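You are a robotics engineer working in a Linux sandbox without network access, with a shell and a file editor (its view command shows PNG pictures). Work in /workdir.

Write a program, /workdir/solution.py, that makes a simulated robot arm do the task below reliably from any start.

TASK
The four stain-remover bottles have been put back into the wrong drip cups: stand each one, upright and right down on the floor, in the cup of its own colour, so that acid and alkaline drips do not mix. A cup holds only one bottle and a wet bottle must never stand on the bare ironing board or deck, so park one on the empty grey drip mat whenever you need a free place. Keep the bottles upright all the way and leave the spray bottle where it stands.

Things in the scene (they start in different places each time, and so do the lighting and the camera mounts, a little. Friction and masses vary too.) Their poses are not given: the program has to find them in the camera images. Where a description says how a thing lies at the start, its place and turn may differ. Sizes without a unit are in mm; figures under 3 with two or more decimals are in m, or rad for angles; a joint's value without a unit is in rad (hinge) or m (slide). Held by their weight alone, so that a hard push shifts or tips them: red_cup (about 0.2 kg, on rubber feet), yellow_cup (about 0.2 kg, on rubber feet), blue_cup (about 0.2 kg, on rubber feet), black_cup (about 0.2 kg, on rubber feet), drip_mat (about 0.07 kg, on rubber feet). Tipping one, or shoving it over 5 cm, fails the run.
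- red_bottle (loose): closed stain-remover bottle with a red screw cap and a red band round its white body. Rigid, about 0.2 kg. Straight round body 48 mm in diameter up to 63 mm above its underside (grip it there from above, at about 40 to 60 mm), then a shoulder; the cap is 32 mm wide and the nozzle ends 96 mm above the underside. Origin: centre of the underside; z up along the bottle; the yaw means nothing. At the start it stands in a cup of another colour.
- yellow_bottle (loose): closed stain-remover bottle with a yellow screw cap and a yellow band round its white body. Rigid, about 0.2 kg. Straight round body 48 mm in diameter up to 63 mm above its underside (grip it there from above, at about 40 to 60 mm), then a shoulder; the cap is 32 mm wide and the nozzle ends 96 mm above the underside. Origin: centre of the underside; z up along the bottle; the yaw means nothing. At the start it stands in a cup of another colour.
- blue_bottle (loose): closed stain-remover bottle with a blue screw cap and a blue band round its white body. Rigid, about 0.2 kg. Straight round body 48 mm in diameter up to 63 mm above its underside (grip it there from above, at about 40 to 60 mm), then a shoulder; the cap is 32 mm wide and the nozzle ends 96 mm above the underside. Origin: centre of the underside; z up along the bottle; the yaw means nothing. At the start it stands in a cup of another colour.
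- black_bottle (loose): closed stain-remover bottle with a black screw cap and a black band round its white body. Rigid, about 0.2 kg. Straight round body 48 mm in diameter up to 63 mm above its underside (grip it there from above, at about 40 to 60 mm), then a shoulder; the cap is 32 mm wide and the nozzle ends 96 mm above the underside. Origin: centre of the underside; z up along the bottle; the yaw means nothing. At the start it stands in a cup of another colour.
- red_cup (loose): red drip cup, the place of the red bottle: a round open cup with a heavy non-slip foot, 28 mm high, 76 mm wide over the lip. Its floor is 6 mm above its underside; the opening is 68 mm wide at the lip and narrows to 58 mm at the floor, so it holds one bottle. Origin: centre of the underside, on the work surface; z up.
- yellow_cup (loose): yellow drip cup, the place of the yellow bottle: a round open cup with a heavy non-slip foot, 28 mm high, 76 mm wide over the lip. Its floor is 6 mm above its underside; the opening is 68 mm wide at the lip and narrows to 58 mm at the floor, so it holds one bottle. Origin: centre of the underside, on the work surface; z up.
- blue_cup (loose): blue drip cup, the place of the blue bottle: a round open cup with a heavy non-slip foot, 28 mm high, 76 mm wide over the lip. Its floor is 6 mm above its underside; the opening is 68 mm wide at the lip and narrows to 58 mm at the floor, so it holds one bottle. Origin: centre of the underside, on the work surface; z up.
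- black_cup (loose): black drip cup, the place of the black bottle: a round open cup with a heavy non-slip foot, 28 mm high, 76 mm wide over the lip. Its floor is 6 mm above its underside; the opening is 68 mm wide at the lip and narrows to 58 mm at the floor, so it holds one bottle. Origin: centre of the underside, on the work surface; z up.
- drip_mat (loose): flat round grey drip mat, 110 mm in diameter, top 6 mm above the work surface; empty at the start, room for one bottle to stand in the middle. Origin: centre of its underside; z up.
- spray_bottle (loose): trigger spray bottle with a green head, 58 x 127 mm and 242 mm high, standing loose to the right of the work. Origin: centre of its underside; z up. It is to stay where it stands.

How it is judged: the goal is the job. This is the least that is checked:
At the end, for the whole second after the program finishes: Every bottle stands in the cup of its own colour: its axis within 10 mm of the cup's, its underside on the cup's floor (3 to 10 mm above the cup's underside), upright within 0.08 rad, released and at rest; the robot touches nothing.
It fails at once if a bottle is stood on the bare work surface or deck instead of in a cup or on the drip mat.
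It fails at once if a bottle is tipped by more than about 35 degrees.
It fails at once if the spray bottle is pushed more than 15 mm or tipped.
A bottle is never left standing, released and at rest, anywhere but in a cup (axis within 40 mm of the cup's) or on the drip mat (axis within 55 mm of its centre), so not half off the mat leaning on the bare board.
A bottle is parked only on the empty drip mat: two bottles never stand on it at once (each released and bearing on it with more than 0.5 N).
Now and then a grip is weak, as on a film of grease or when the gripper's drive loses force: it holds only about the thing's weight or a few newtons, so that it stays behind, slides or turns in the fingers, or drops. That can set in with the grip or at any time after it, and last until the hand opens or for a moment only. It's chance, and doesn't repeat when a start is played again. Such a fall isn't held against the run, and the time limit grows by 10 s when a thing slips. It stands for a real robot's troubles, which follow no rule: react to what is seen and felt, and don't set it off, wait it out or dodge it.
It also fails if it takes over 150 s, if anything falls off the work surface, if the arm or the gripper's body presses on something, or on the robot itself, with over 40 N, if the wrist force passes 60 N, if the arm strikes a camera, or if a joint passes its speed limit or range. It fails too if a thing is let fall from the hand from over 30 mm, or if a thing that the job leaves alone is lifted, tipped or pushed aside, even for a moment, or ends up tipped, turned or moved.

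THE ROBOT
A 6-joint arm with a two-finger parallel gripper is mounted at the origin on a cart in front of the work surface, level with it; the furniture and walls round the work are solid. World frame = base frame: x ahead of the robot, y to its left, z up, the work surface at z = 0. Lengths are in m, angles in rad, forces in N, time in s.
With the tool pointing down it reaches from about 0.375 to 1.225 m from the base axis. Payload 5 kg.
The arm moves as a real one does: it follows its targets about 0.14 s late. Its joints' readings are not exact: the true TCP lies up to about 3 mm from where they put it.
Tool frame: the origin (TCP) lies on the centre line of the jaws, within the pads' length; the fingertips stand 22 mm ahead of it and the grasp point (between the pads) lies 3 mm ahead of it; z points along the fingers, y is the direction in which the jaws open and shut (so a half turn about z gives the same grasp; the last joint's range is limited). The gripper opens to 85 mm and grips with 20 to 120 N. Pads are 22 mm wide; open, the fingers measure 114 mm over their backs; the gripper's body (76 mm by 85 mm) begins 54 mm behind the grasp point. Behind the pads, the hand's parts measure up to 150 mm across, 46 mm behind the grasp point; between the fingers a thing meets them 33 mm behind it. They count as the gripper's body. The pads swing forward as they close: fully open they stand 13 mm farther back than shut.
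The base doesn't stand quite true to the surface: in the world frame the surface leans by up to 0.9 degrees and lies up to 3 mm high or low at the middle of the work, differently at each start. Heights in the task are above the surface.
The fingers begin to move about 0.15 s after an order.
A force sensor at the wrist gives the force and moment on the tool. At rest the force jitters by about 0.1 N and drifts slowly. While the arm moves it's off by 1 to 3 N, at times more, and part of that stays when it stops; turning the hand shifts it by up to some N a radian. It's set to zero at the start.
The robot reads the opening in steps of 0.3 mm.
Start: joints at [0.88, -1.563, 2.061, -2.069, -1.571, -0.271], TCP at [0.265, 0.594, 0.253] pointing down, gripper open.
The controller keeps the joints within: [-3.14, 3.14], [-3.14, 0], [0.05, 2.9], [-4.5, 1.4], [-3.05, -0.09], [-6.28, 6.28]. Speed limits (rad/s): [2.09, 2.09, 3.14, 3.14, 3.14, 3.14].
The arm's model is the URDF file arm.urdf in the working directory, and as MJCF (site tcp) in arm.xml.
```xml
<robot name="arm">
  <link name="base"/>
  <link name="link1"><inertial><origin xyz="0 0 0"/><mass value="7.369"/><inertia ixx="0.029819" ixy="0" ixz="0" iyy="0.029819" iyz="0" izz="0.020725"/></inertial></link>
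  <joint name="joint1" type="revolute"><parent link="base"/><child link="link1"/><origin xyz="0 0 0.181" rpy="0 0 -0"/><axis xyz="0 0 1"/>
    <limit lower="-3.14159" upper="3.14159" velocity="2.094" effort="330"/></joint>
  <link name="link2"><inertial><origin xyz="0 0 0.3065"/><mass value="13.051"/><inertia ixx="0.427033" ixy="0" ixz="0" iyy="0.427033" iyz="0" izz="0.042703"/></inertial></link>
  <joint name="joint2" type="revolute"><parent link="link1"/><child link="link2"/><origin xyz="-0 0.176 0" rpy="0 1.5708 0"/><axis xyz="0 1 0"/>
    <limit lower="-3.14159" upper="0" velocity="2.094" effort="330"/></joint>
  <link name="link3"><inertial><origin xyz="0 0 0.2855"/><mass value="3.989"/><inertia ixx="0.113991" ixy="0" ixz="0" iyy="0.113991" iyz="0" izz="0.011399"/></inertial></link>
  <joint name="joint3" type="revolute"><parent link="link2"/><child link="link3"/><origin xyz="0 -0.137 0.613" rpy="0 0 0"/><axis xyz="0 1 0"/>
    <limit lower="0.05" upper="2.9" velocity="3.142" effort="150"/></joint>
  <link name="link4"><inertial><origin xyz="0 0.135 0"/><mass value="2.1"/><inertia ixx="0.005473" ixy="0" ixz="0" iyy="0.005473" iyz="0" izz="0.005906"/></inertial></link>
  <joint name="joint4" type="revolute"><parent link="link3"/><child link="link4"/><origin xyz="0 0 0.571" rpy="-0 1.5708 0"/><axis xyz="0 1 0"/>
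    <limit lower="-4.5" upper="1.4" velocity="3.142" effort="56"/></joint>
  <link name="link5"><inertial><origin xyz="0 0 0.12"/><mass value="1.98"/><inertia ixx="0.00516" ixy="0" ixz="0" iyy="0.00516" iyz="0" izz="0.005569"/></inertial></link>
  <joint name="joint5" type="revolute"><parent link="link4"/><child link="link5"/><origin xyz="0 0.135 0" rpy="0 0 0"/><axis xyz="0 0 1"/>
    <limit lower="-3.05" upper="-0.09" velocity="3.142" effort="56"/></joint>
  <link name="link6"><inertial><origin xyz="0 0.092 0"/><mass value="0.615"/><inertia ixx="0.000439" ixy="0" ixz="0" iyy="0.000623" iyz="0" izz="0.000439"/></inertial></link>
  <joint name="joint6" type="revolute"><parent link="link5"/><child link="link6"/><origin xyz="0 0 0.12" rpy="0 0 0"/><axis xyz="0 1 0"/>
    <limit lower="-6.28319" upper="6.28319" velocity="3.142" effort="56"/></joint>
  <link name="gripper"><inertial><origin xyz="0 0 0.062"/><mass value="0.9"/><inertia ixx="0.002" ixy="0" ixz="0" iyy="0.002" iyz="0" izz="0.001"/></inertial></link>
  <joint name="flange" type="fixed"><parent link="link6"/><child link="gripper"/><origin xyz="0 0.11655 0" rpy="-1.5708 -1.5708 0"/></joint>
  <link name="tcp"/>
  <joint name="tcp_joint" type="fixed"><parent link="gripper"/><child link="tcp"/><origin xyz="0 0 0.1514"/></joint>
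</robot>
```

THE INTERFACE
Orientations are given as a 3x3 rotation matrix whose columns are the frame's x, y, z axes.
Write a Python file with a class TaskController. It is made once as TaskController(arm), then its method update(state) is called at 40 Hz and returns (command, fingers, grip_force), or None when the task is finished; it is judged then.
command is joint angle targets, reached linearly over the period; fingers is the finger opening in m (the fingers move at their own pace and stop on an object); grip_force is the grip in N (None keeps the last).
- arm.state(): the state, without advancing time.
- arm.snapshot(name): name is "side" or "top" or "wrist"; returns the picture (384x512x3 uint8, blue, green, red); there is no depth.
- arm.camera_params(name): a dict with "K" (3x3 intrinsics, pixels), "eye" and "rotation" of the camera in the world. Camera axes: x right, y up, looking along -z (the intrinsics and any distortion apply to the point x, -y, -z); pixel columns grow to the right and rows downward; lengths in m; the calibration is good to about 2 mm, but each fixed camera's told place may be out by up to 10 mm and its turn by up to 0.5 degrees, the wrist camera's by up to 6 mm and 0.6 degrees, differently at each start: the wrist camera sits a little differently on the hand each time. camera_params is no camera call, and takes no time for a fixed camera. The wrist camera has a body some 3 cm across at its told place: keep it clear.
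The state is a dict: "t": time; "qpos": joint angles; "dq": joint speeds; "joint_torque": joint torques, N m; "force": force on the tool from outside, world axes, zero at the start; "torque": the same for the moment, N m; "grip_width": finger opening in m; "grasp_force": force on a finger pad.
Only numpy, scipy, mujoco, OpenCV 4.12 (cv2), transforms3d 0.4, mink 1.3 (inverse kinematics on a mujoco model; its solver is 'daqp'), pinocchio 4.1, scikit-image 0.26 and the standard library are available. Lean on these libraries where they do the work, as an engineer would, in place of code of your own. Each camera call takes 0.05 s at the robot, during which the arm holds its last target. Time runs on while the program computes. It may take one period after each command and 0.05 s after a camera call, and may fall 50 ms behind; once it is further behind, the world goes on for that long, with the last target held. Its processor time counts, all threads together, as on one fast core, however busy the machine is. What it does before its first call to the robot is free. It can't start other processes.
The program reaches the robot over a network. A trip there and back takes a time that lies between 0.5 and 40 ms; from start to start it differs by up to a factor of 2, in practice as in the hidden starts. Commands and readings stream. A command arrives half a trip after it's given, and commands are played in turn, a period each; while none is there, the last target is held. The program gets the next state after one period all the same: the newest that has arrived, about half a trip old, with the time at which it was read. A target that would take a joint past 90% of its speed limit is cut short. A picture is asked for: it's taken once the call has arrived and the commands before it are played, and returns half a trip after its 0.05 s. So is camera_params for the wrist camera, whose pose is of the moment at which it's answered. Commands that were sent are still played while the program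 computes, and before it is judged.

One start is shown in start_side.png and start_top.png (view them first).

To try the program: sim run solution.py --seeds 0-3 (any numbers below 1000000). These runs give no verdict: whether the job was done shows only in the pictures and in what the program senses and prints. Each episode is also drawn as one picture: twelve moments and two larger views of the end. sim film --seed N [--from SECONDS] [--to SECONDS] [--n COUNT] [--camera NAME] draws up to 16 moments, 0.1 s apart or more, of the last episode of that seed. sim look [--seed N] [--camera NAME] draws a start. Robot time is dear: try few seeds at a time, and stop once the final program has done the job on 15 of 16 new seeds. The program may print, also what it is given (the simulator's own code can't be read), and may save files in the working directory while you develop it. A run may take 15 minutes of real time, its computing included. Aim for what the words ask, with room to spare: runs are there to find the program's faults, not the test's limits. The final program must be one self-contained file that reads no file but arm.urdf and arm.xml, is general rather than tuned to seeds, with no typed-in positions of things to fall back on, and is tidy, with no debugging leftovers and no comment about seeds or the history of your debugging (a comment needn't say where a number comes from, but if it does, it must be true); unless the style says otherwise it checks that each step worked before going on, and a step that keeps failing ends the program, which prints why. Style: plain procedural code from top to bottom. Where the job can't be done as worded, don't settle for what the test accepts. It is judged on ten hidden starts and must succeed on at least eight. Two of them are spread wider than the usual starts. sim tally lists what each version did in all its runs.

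View /workdir/start_side.png

View /workdir/start_top.png

```bash
cd /workdir; ls -la; cat arm.xml; sim --help; sim run --help; sim look --help; sim film --help; nproc
```

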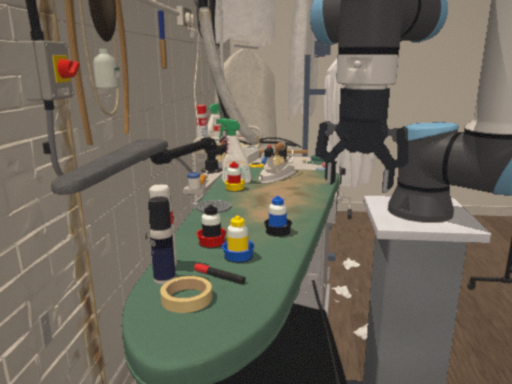

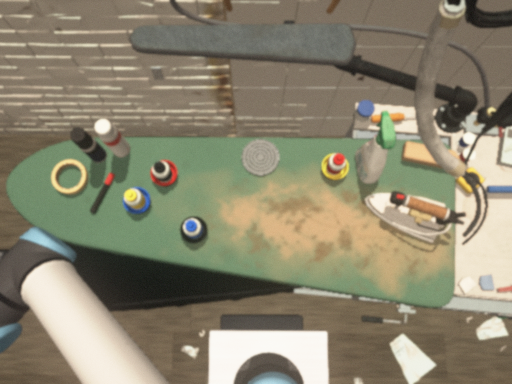

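```text
total 600
drwxr-xr-x  3 agent agent   4096 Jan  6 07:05 .
drwxr-xr-x 23 root  root    4096 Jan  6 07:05 ..
-rw-r--r--  1 agent agent   2861 Jan  1  1970 arm.urdf
-rw-r--r--  1 agent agent   1916 Jan  1  1970 arm.xml
drwxr-xr-x  2 agent agent   4096 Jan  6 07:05 pics
-rw-r--r--  1 agent agent 290511 Jan  1  1970 start_side.png
-rw-r--r--  1 agent agent 302507 Jan  1  1970 start_top.png
<mujoco model="arm">
  <compiler angle="radian" eulerseq="XYZ"/>
  <worldbody>
    <body name="link1" pos="0 0 0.181" euler="0 0 -0">
      <joint name="joint1" axis="0 0 1" range="-3.14159 3.14159" armature="7.38"/>
      <inertial pos="0 0 0" mass="7.369" fullinertia="0.029819 0.029819 0.020725 0 0 0"/>
      <body name="link2" pos="-0 0.176 0" euler="0 1.5708 0">
        <joint name="joint2" axis="0 1 0" range="-3.14159 0" armature="7.38"/>
        <inertial pos="0 0 0.3065" mass="13.051" fullinertia="0.427033 0.427033 0.042703 0 0 0"/>
        <body name="link3" pos="0 -0.137 0.613" euler="0 0 0">
          <joint name="joint3" axis="0 1 0" range="0.05 2.9" armature="2.77"/>
          <inertial pos="0 0 0.2855" mass="3.989" fullinertia="0.113991 0.113991 0.011399 0 0 0"/>
          <body name="link4" pos="0 0 0.571" euler="-0 1.5708 0">
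            <joint name="joint4" axis="0 1 0" range="-4.5 1.4" armature="0.847"/>
            <inertial pos="0 0.135 0" mass="2.1" fullinertia="0.005473 0.005473 0.005906 0 0 0"/>
            <body name="link5" pos="0 0.135 0" euler="0 0 0">
              <joint name="joint5" axis="0 0 1" range="-3.05 -0.09" armature="0.839"/>
              <inertial pos="0 0 0.12" mass="1.98" fullinertia="0.00516 0.00516 0.005569 0 0 0"/>
              <body name="link6" pos="0 0 0.12" euler="0 0 0">
                <joint name="joint6" axis="0 1 0" range="-6.28319 6.28319" armature="0.833"/>
                <inertial pos="0 0.092 0" mass="0.615" fullinertia="0.000439 0.000623 0.000439 0 0 0"/>
                <body name="gripper" pos="0 0.11655 0" euler="-1.5708 -1.5708 0">
                  <inertial pos="0 0 0.062" mass="0.9" diaginertia="0.002 0.002 0.001"/>
                  <site name="tcp" pos="0 0 0.1514"/>
                </body>
              </body>
            </body>
          </body>
        </body>
      </body>
    </body>
  </worldbody>
</mujoco>usage: sim [-h] {run,look,film,tally} ...

positional arguments:
  {run,look,film,tally}

options:
  -h, --help            show this help message and exit
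usage: sim run [-h] [--seeds SEEDS] [--film] program

positional arguments:
  program

options:
  -h, --help     show this help message and exit
  --seeds SEEDS
  --film
usage: sim look [-h] [--seed SEED] [--camera CAMERA]

options:
  -h, --help       show this help message and exit
  --seed SEED
  --camera CAMERA
usage: sim film [-h] [--seed SEED] [--from START] [--to STOP] [--n N]
                [--camera CAMERA]

options:
  -h, --help       show this help message and exit
  --seed SEED
  --from START
  --to STOP
  --n N
  --camera CAMERA
4
```

```bash
cd /workdir; for s in 1 2 3 4 5 6; do sim look --seed $s; done; sim look --seed 1 --camera wrist; ls pics
cat > probe.py <<'E'
import numpy as np, cv2
class TaskController:
    def __init__(s, arm):
        np.set_printoptions(precision=4, suppress=True)
        print(arm.state())
        for n in ['top','side','wrist']:
            print(n, arm.camera_params(n))
            cv2.imwrite(f'p_{n}.png', arm.snapshot(n))
    def update(s, st): return None
E
sim run probe.py --seeds 1
```

```text
picture: /workdir/pics/look_1.png
picture: /workdir/pics/look_2.png
picture: /workdir/pics/look_3.png
picture: /workdir/pics/look_4.png
picture: /workdir/pics/look_5.png
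picture: /workdir/pics/look_6.png
picture: /workdir/pics/look_7.png
look_1.png
look_2.png
look_3.png
look_4.png
look_5.png
look_6.png
look_7.png
seed 1: ran (1.57 s)
  peaks (forces smoothed over 0.04 s; joint_speed as a share of its limit): {'wrist_N': 0.02, 'joint_speed': 0.0}
  printed:
    {'t': 0.0, 'qpos': array([ 0.88  , -1.5633,  2.0612, -2.0688, -1.5708, -0.271 ]), 'dq': array([-0.    ,  0.0002, -0.0003, -0.0003,  0.0016,  0.0006]), 'joint_torque': array([ -0.6825, -41.7617, -41.6183,  -4.1327,  -0.0252,   0.0038]), 'force': array([0., 0., 0.]), 'torque': array([0.0072, 0.0048, 0.0027]), 'grasp_force': 0.0, 'grip_width': 0.08544900000000001}
    top {'K': array([[472.4478,   0.    , 247.8237],
           [  0.    , 472.4478, 199.815 ],
           [  0.    ,   0.    ,   1.    ]]), 'eye': array([0.2627, 0.0693, 1.3243]), 'rotation': array([[-0.0189,  0.9863, -0.1638],
           [-0.9998, -0.0183,  0.0049],
           [ 0.0018,  0.1638,  0.9865]])}
    side {'K': array([[428.9738,   0.    , 258.5643],
           [  0.    , 428.9738, 195.4201],
           [  0.    ,   0.    ,   1.    ]]), 'eye': array([0.3448, 1.3112, 0.4657]), 'rotation': array([[-0.9934,  0.0432, -0.1066],
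           [-0.1149, -0.3204,  0.9403],
           [ 0.0065,  0.9463,  0.3233]])}
    wrist {'K': array([[325.9488,   0.    , 250.7593],
           [  0.    , 325.9488, 190.5144],
           [  0.    ,   0.    ,   1.    ]]), 'eye': array([0.2733, 0.6705, 0.3737]), 'rotation': array([[ 0.913 ,  0.3904,  0.1187],
           [-0.408 ,  0.8734,  0.2658],
           [ 0.0001, -0.291 ,  0.9567]])}
1 run
```

```bash
cd /workdir; python -c "
import cv2,numpy as np
for i in range(1,8): print(cv2.imread(f'pics/look_{i}.png').shape)
"; ls . pics
```

View /workdir/pics/look_1.png

View /workdir/pics/look_7.png

```text
(384, 512, 3)
(384, 512, 3)
(384, 512, 3)
(384, 512, 3)
(384, 512, 3)
(384, 512, 3)
(384, 512, 3)
.:
arm.urdf
arm.xml
p_side.png
p_top.png
p_wrist.png
pics
probe.py
start_side.png
start_top.png

pics:
look_1.png
look_2.png
look_3.png
look_4.png
look_5.png
look_6.png
look_7.png
```

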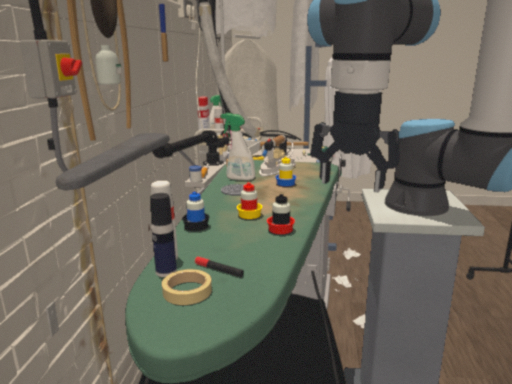

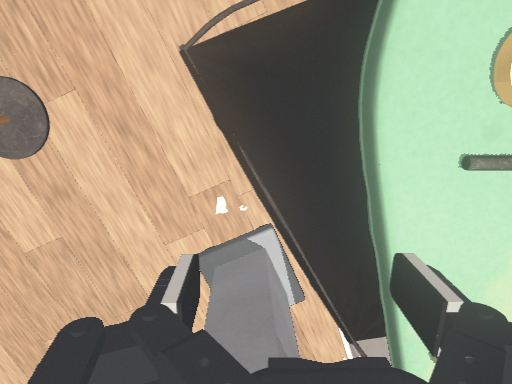

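```bash
cd /workdir; mkdir -p looks; for s in $(seq 1 12); do p=$(sim look --seed $s --camera top | awk '{print $2}'); cp $p looks/top_$s.png; done
python -c "
import cv2,numpy as np
im=[cv2.imread(f'looks/top_{i}.png')[60:330] for i in range(1,13)]
cv2.imwrite('m.png',np.vstack([np.hstack(im[i:i+3]) for i in range(0,12,3)]))
cv2.imwrite('m2.png',cv2.resize(cv2.imread('p_top.png')[100:320],None,fx=3,fy=3,interpolation=cv2.INTER_CUBIC))
"
```

View /workdir/m.png

View /workdir/m2.png

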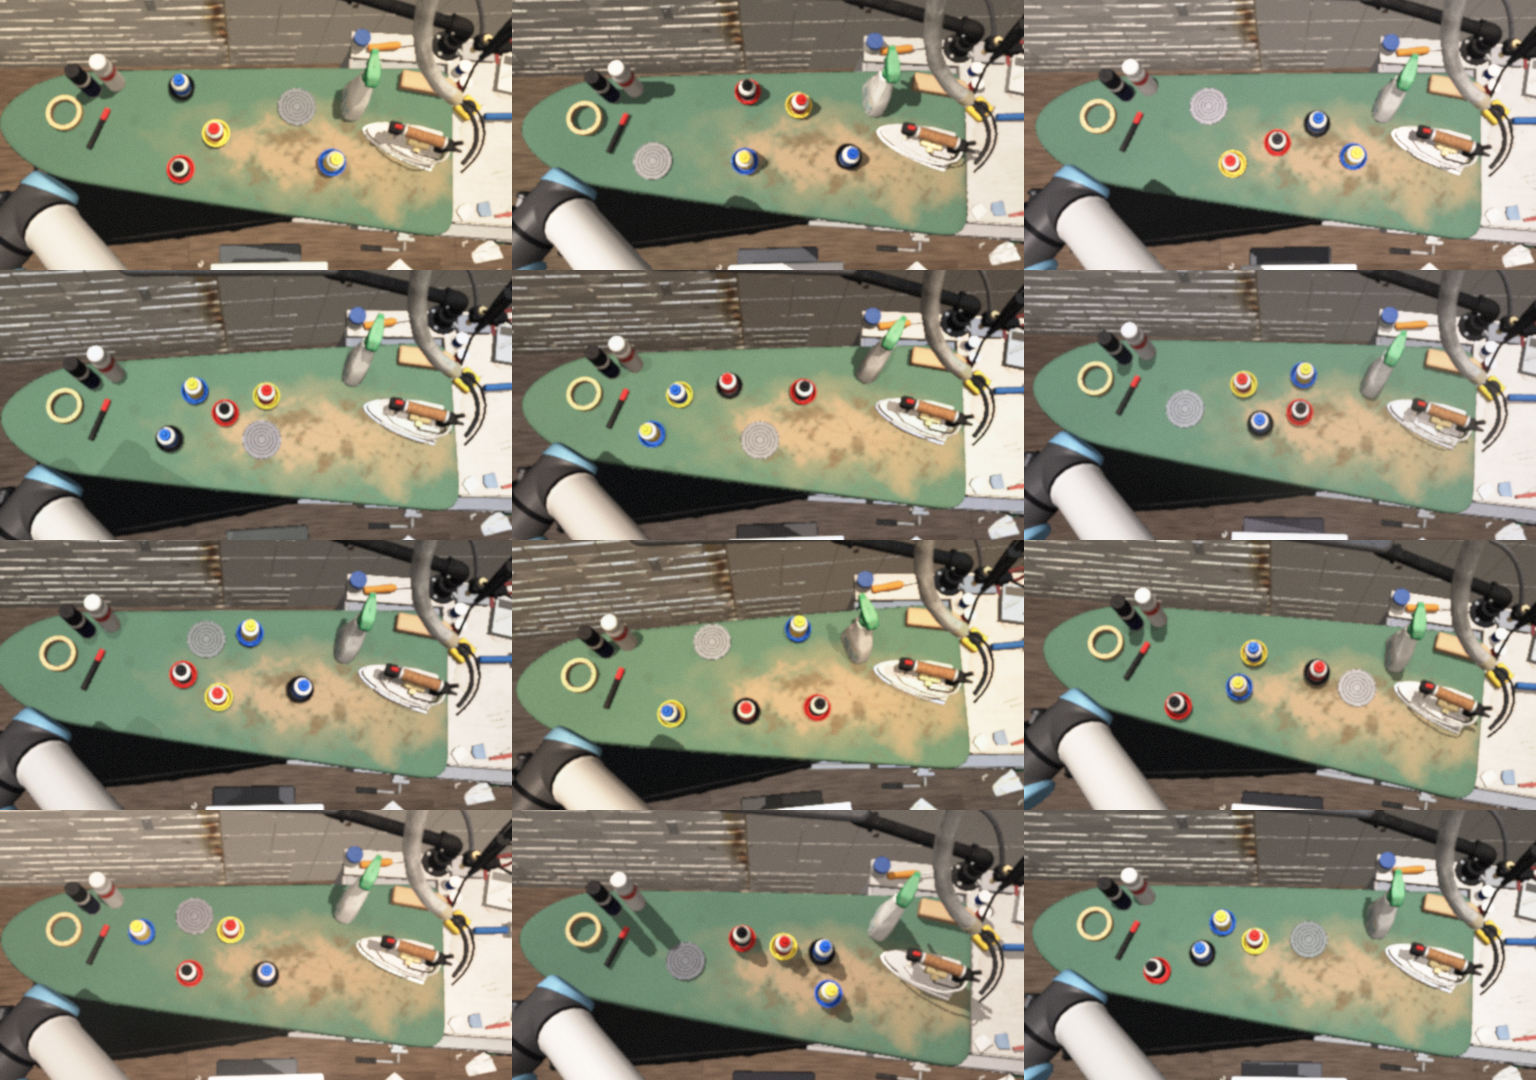

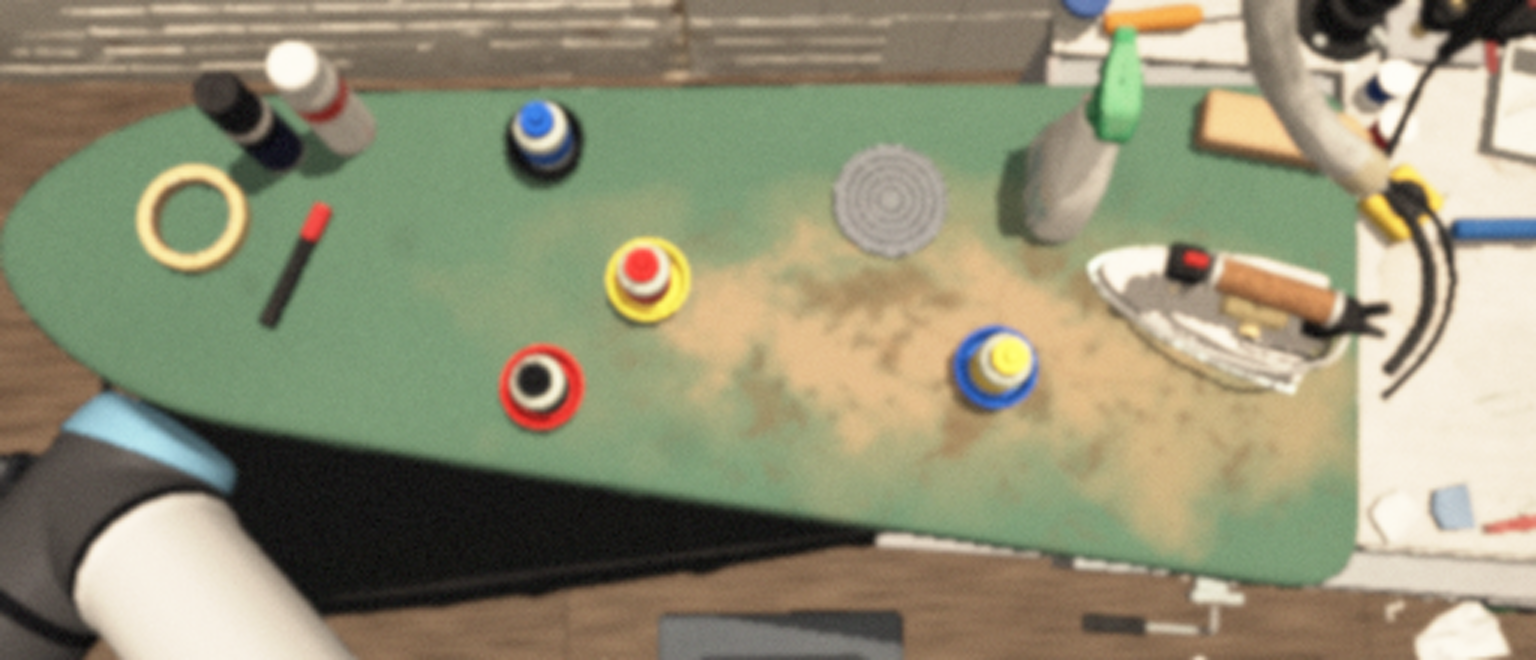

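```bash
cd /workdir; mkdir -p d1; cat > geo.py <<'E'
import numpy as np, mujoco
np.set_printoptions(precision=4,suppress=True)
m=mujoco.MjModel.from_xml_path('arm.xml');d=mujoco.MjData(m)
d.qpos[:]=[ 0.88  , -1.5633,  2.0612, -2.0688, -1.5708, -0.271 ];mujoco.mj_forward(m,d)
p=d.site_xpos[0];R=d.site_xmat[0].reshape(3,3);print(p,R)
print(R.T@(np.array([0.2733, 0.6705, 0.3737])-p)); print(R.T@np.array([[ 0.913 ,  0.3904,  0.1187],[-0.408 ,  0.8734,  0.2658],[ 0.0001, -0.291 ,  0.9567]]))
top=dict(K=np.array([[472.4478,0,247.8237],[0,472.4478,199.815],[0,0,1]]),eye=np.array([0.2627, 0.0693, 1.3243]),R=np.array([[-0.0189,0.9863,-0.1638],[-0.9998,-0.0183,0.0049],[0.0018,0.1638,0.9865]]))
side=dict(K=np.array([[428.9738,0,258.5643],[0,428.9738,195.4201],[0,0,1]]),eye=np.array([0.3448,1.3112,0.4657]),R=np.array([[-0.9934,0.0432,-0.1066],[-0.1149,-0.3204,0.9403],[0.0065,0.9463,0.3233]]))
def ray(c,u,v):
    r=c['R']@(np.linalg.solve(c['K'],[u,v,1])*[1,-1,-1]);return r/np.linalg.norm(r)
def bp(u,v,z):
    r=ray(top,u,v);return top['eye']+r*(z-top['eye'][2])/r[2]
def tri(a,b):
    r1,r2=ray(top,*a),ray(side,*b);t=np.linalg.lstsq(np.c_[r1,-r2],side['eye']-top['eye'],rcond=None)[0];return top['eye']+t[0]*r1,side['eye']+t[1]*r2
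for n,u,v,z in [('black',181,147,.028),('yel',216,193,.028),('red',180,229,.028),('blue',332,222,.028),('mat',297,167,.006),('spray',350,162,.03),('ironTip',364,188,0.02),('can',113,140,0),('pen',107,170,0)]: print(n,bp(u,v,z))
print('can',tri((97,121),(161,184)),'head',tri((373,130),(232,117)),'sleeve',tri((127,30),(60,180)))
E
python geo.py
```

View /workdir/p_top.png

```text
[0.2649 0.5936 0.2533] [[ 0.4076  0.9132  0.0001]
 [ 0.9132 -0.4076  0.0001]
 [ 0.0001  0.     -1.    ]]
[ 0.0737 -0.0237 -0.1204]
[[-0.0005  0.9567  0.2912]
 [ 1.      0.0005  0.0001]
 [-0.0001  0.2911 -0.9567]]
black [0.6331 0.2493 0.028 ]
yel [0.4988 0.1512 0.028 ]
red [0.4   0.251 0.028]
blue [ 0.4115 -0.1683  0.028 ]
mat [ 0.5742 -0.0798  0.006 ]
spray [ 0.5802 -0.2268  0.03  ]
ironTip [ 0.5069 -0.2644  0.02  ]
can [0.6657 0.4504 0.    ]
pen [0.5768 0.4652 0.    ]
can (array([0.6604, 0.4395, 0.1828]), array([0.6601, 0.4394, 0.1826])) head (array([ 0.6101, -0.2415,  0.2271]), array([ 0.6201, -0.2402,  0.2299])) sleeve (array([0.9214, 0.3768, 0.1558]), array([0.9325, 0.3814, 0.1633]))
```

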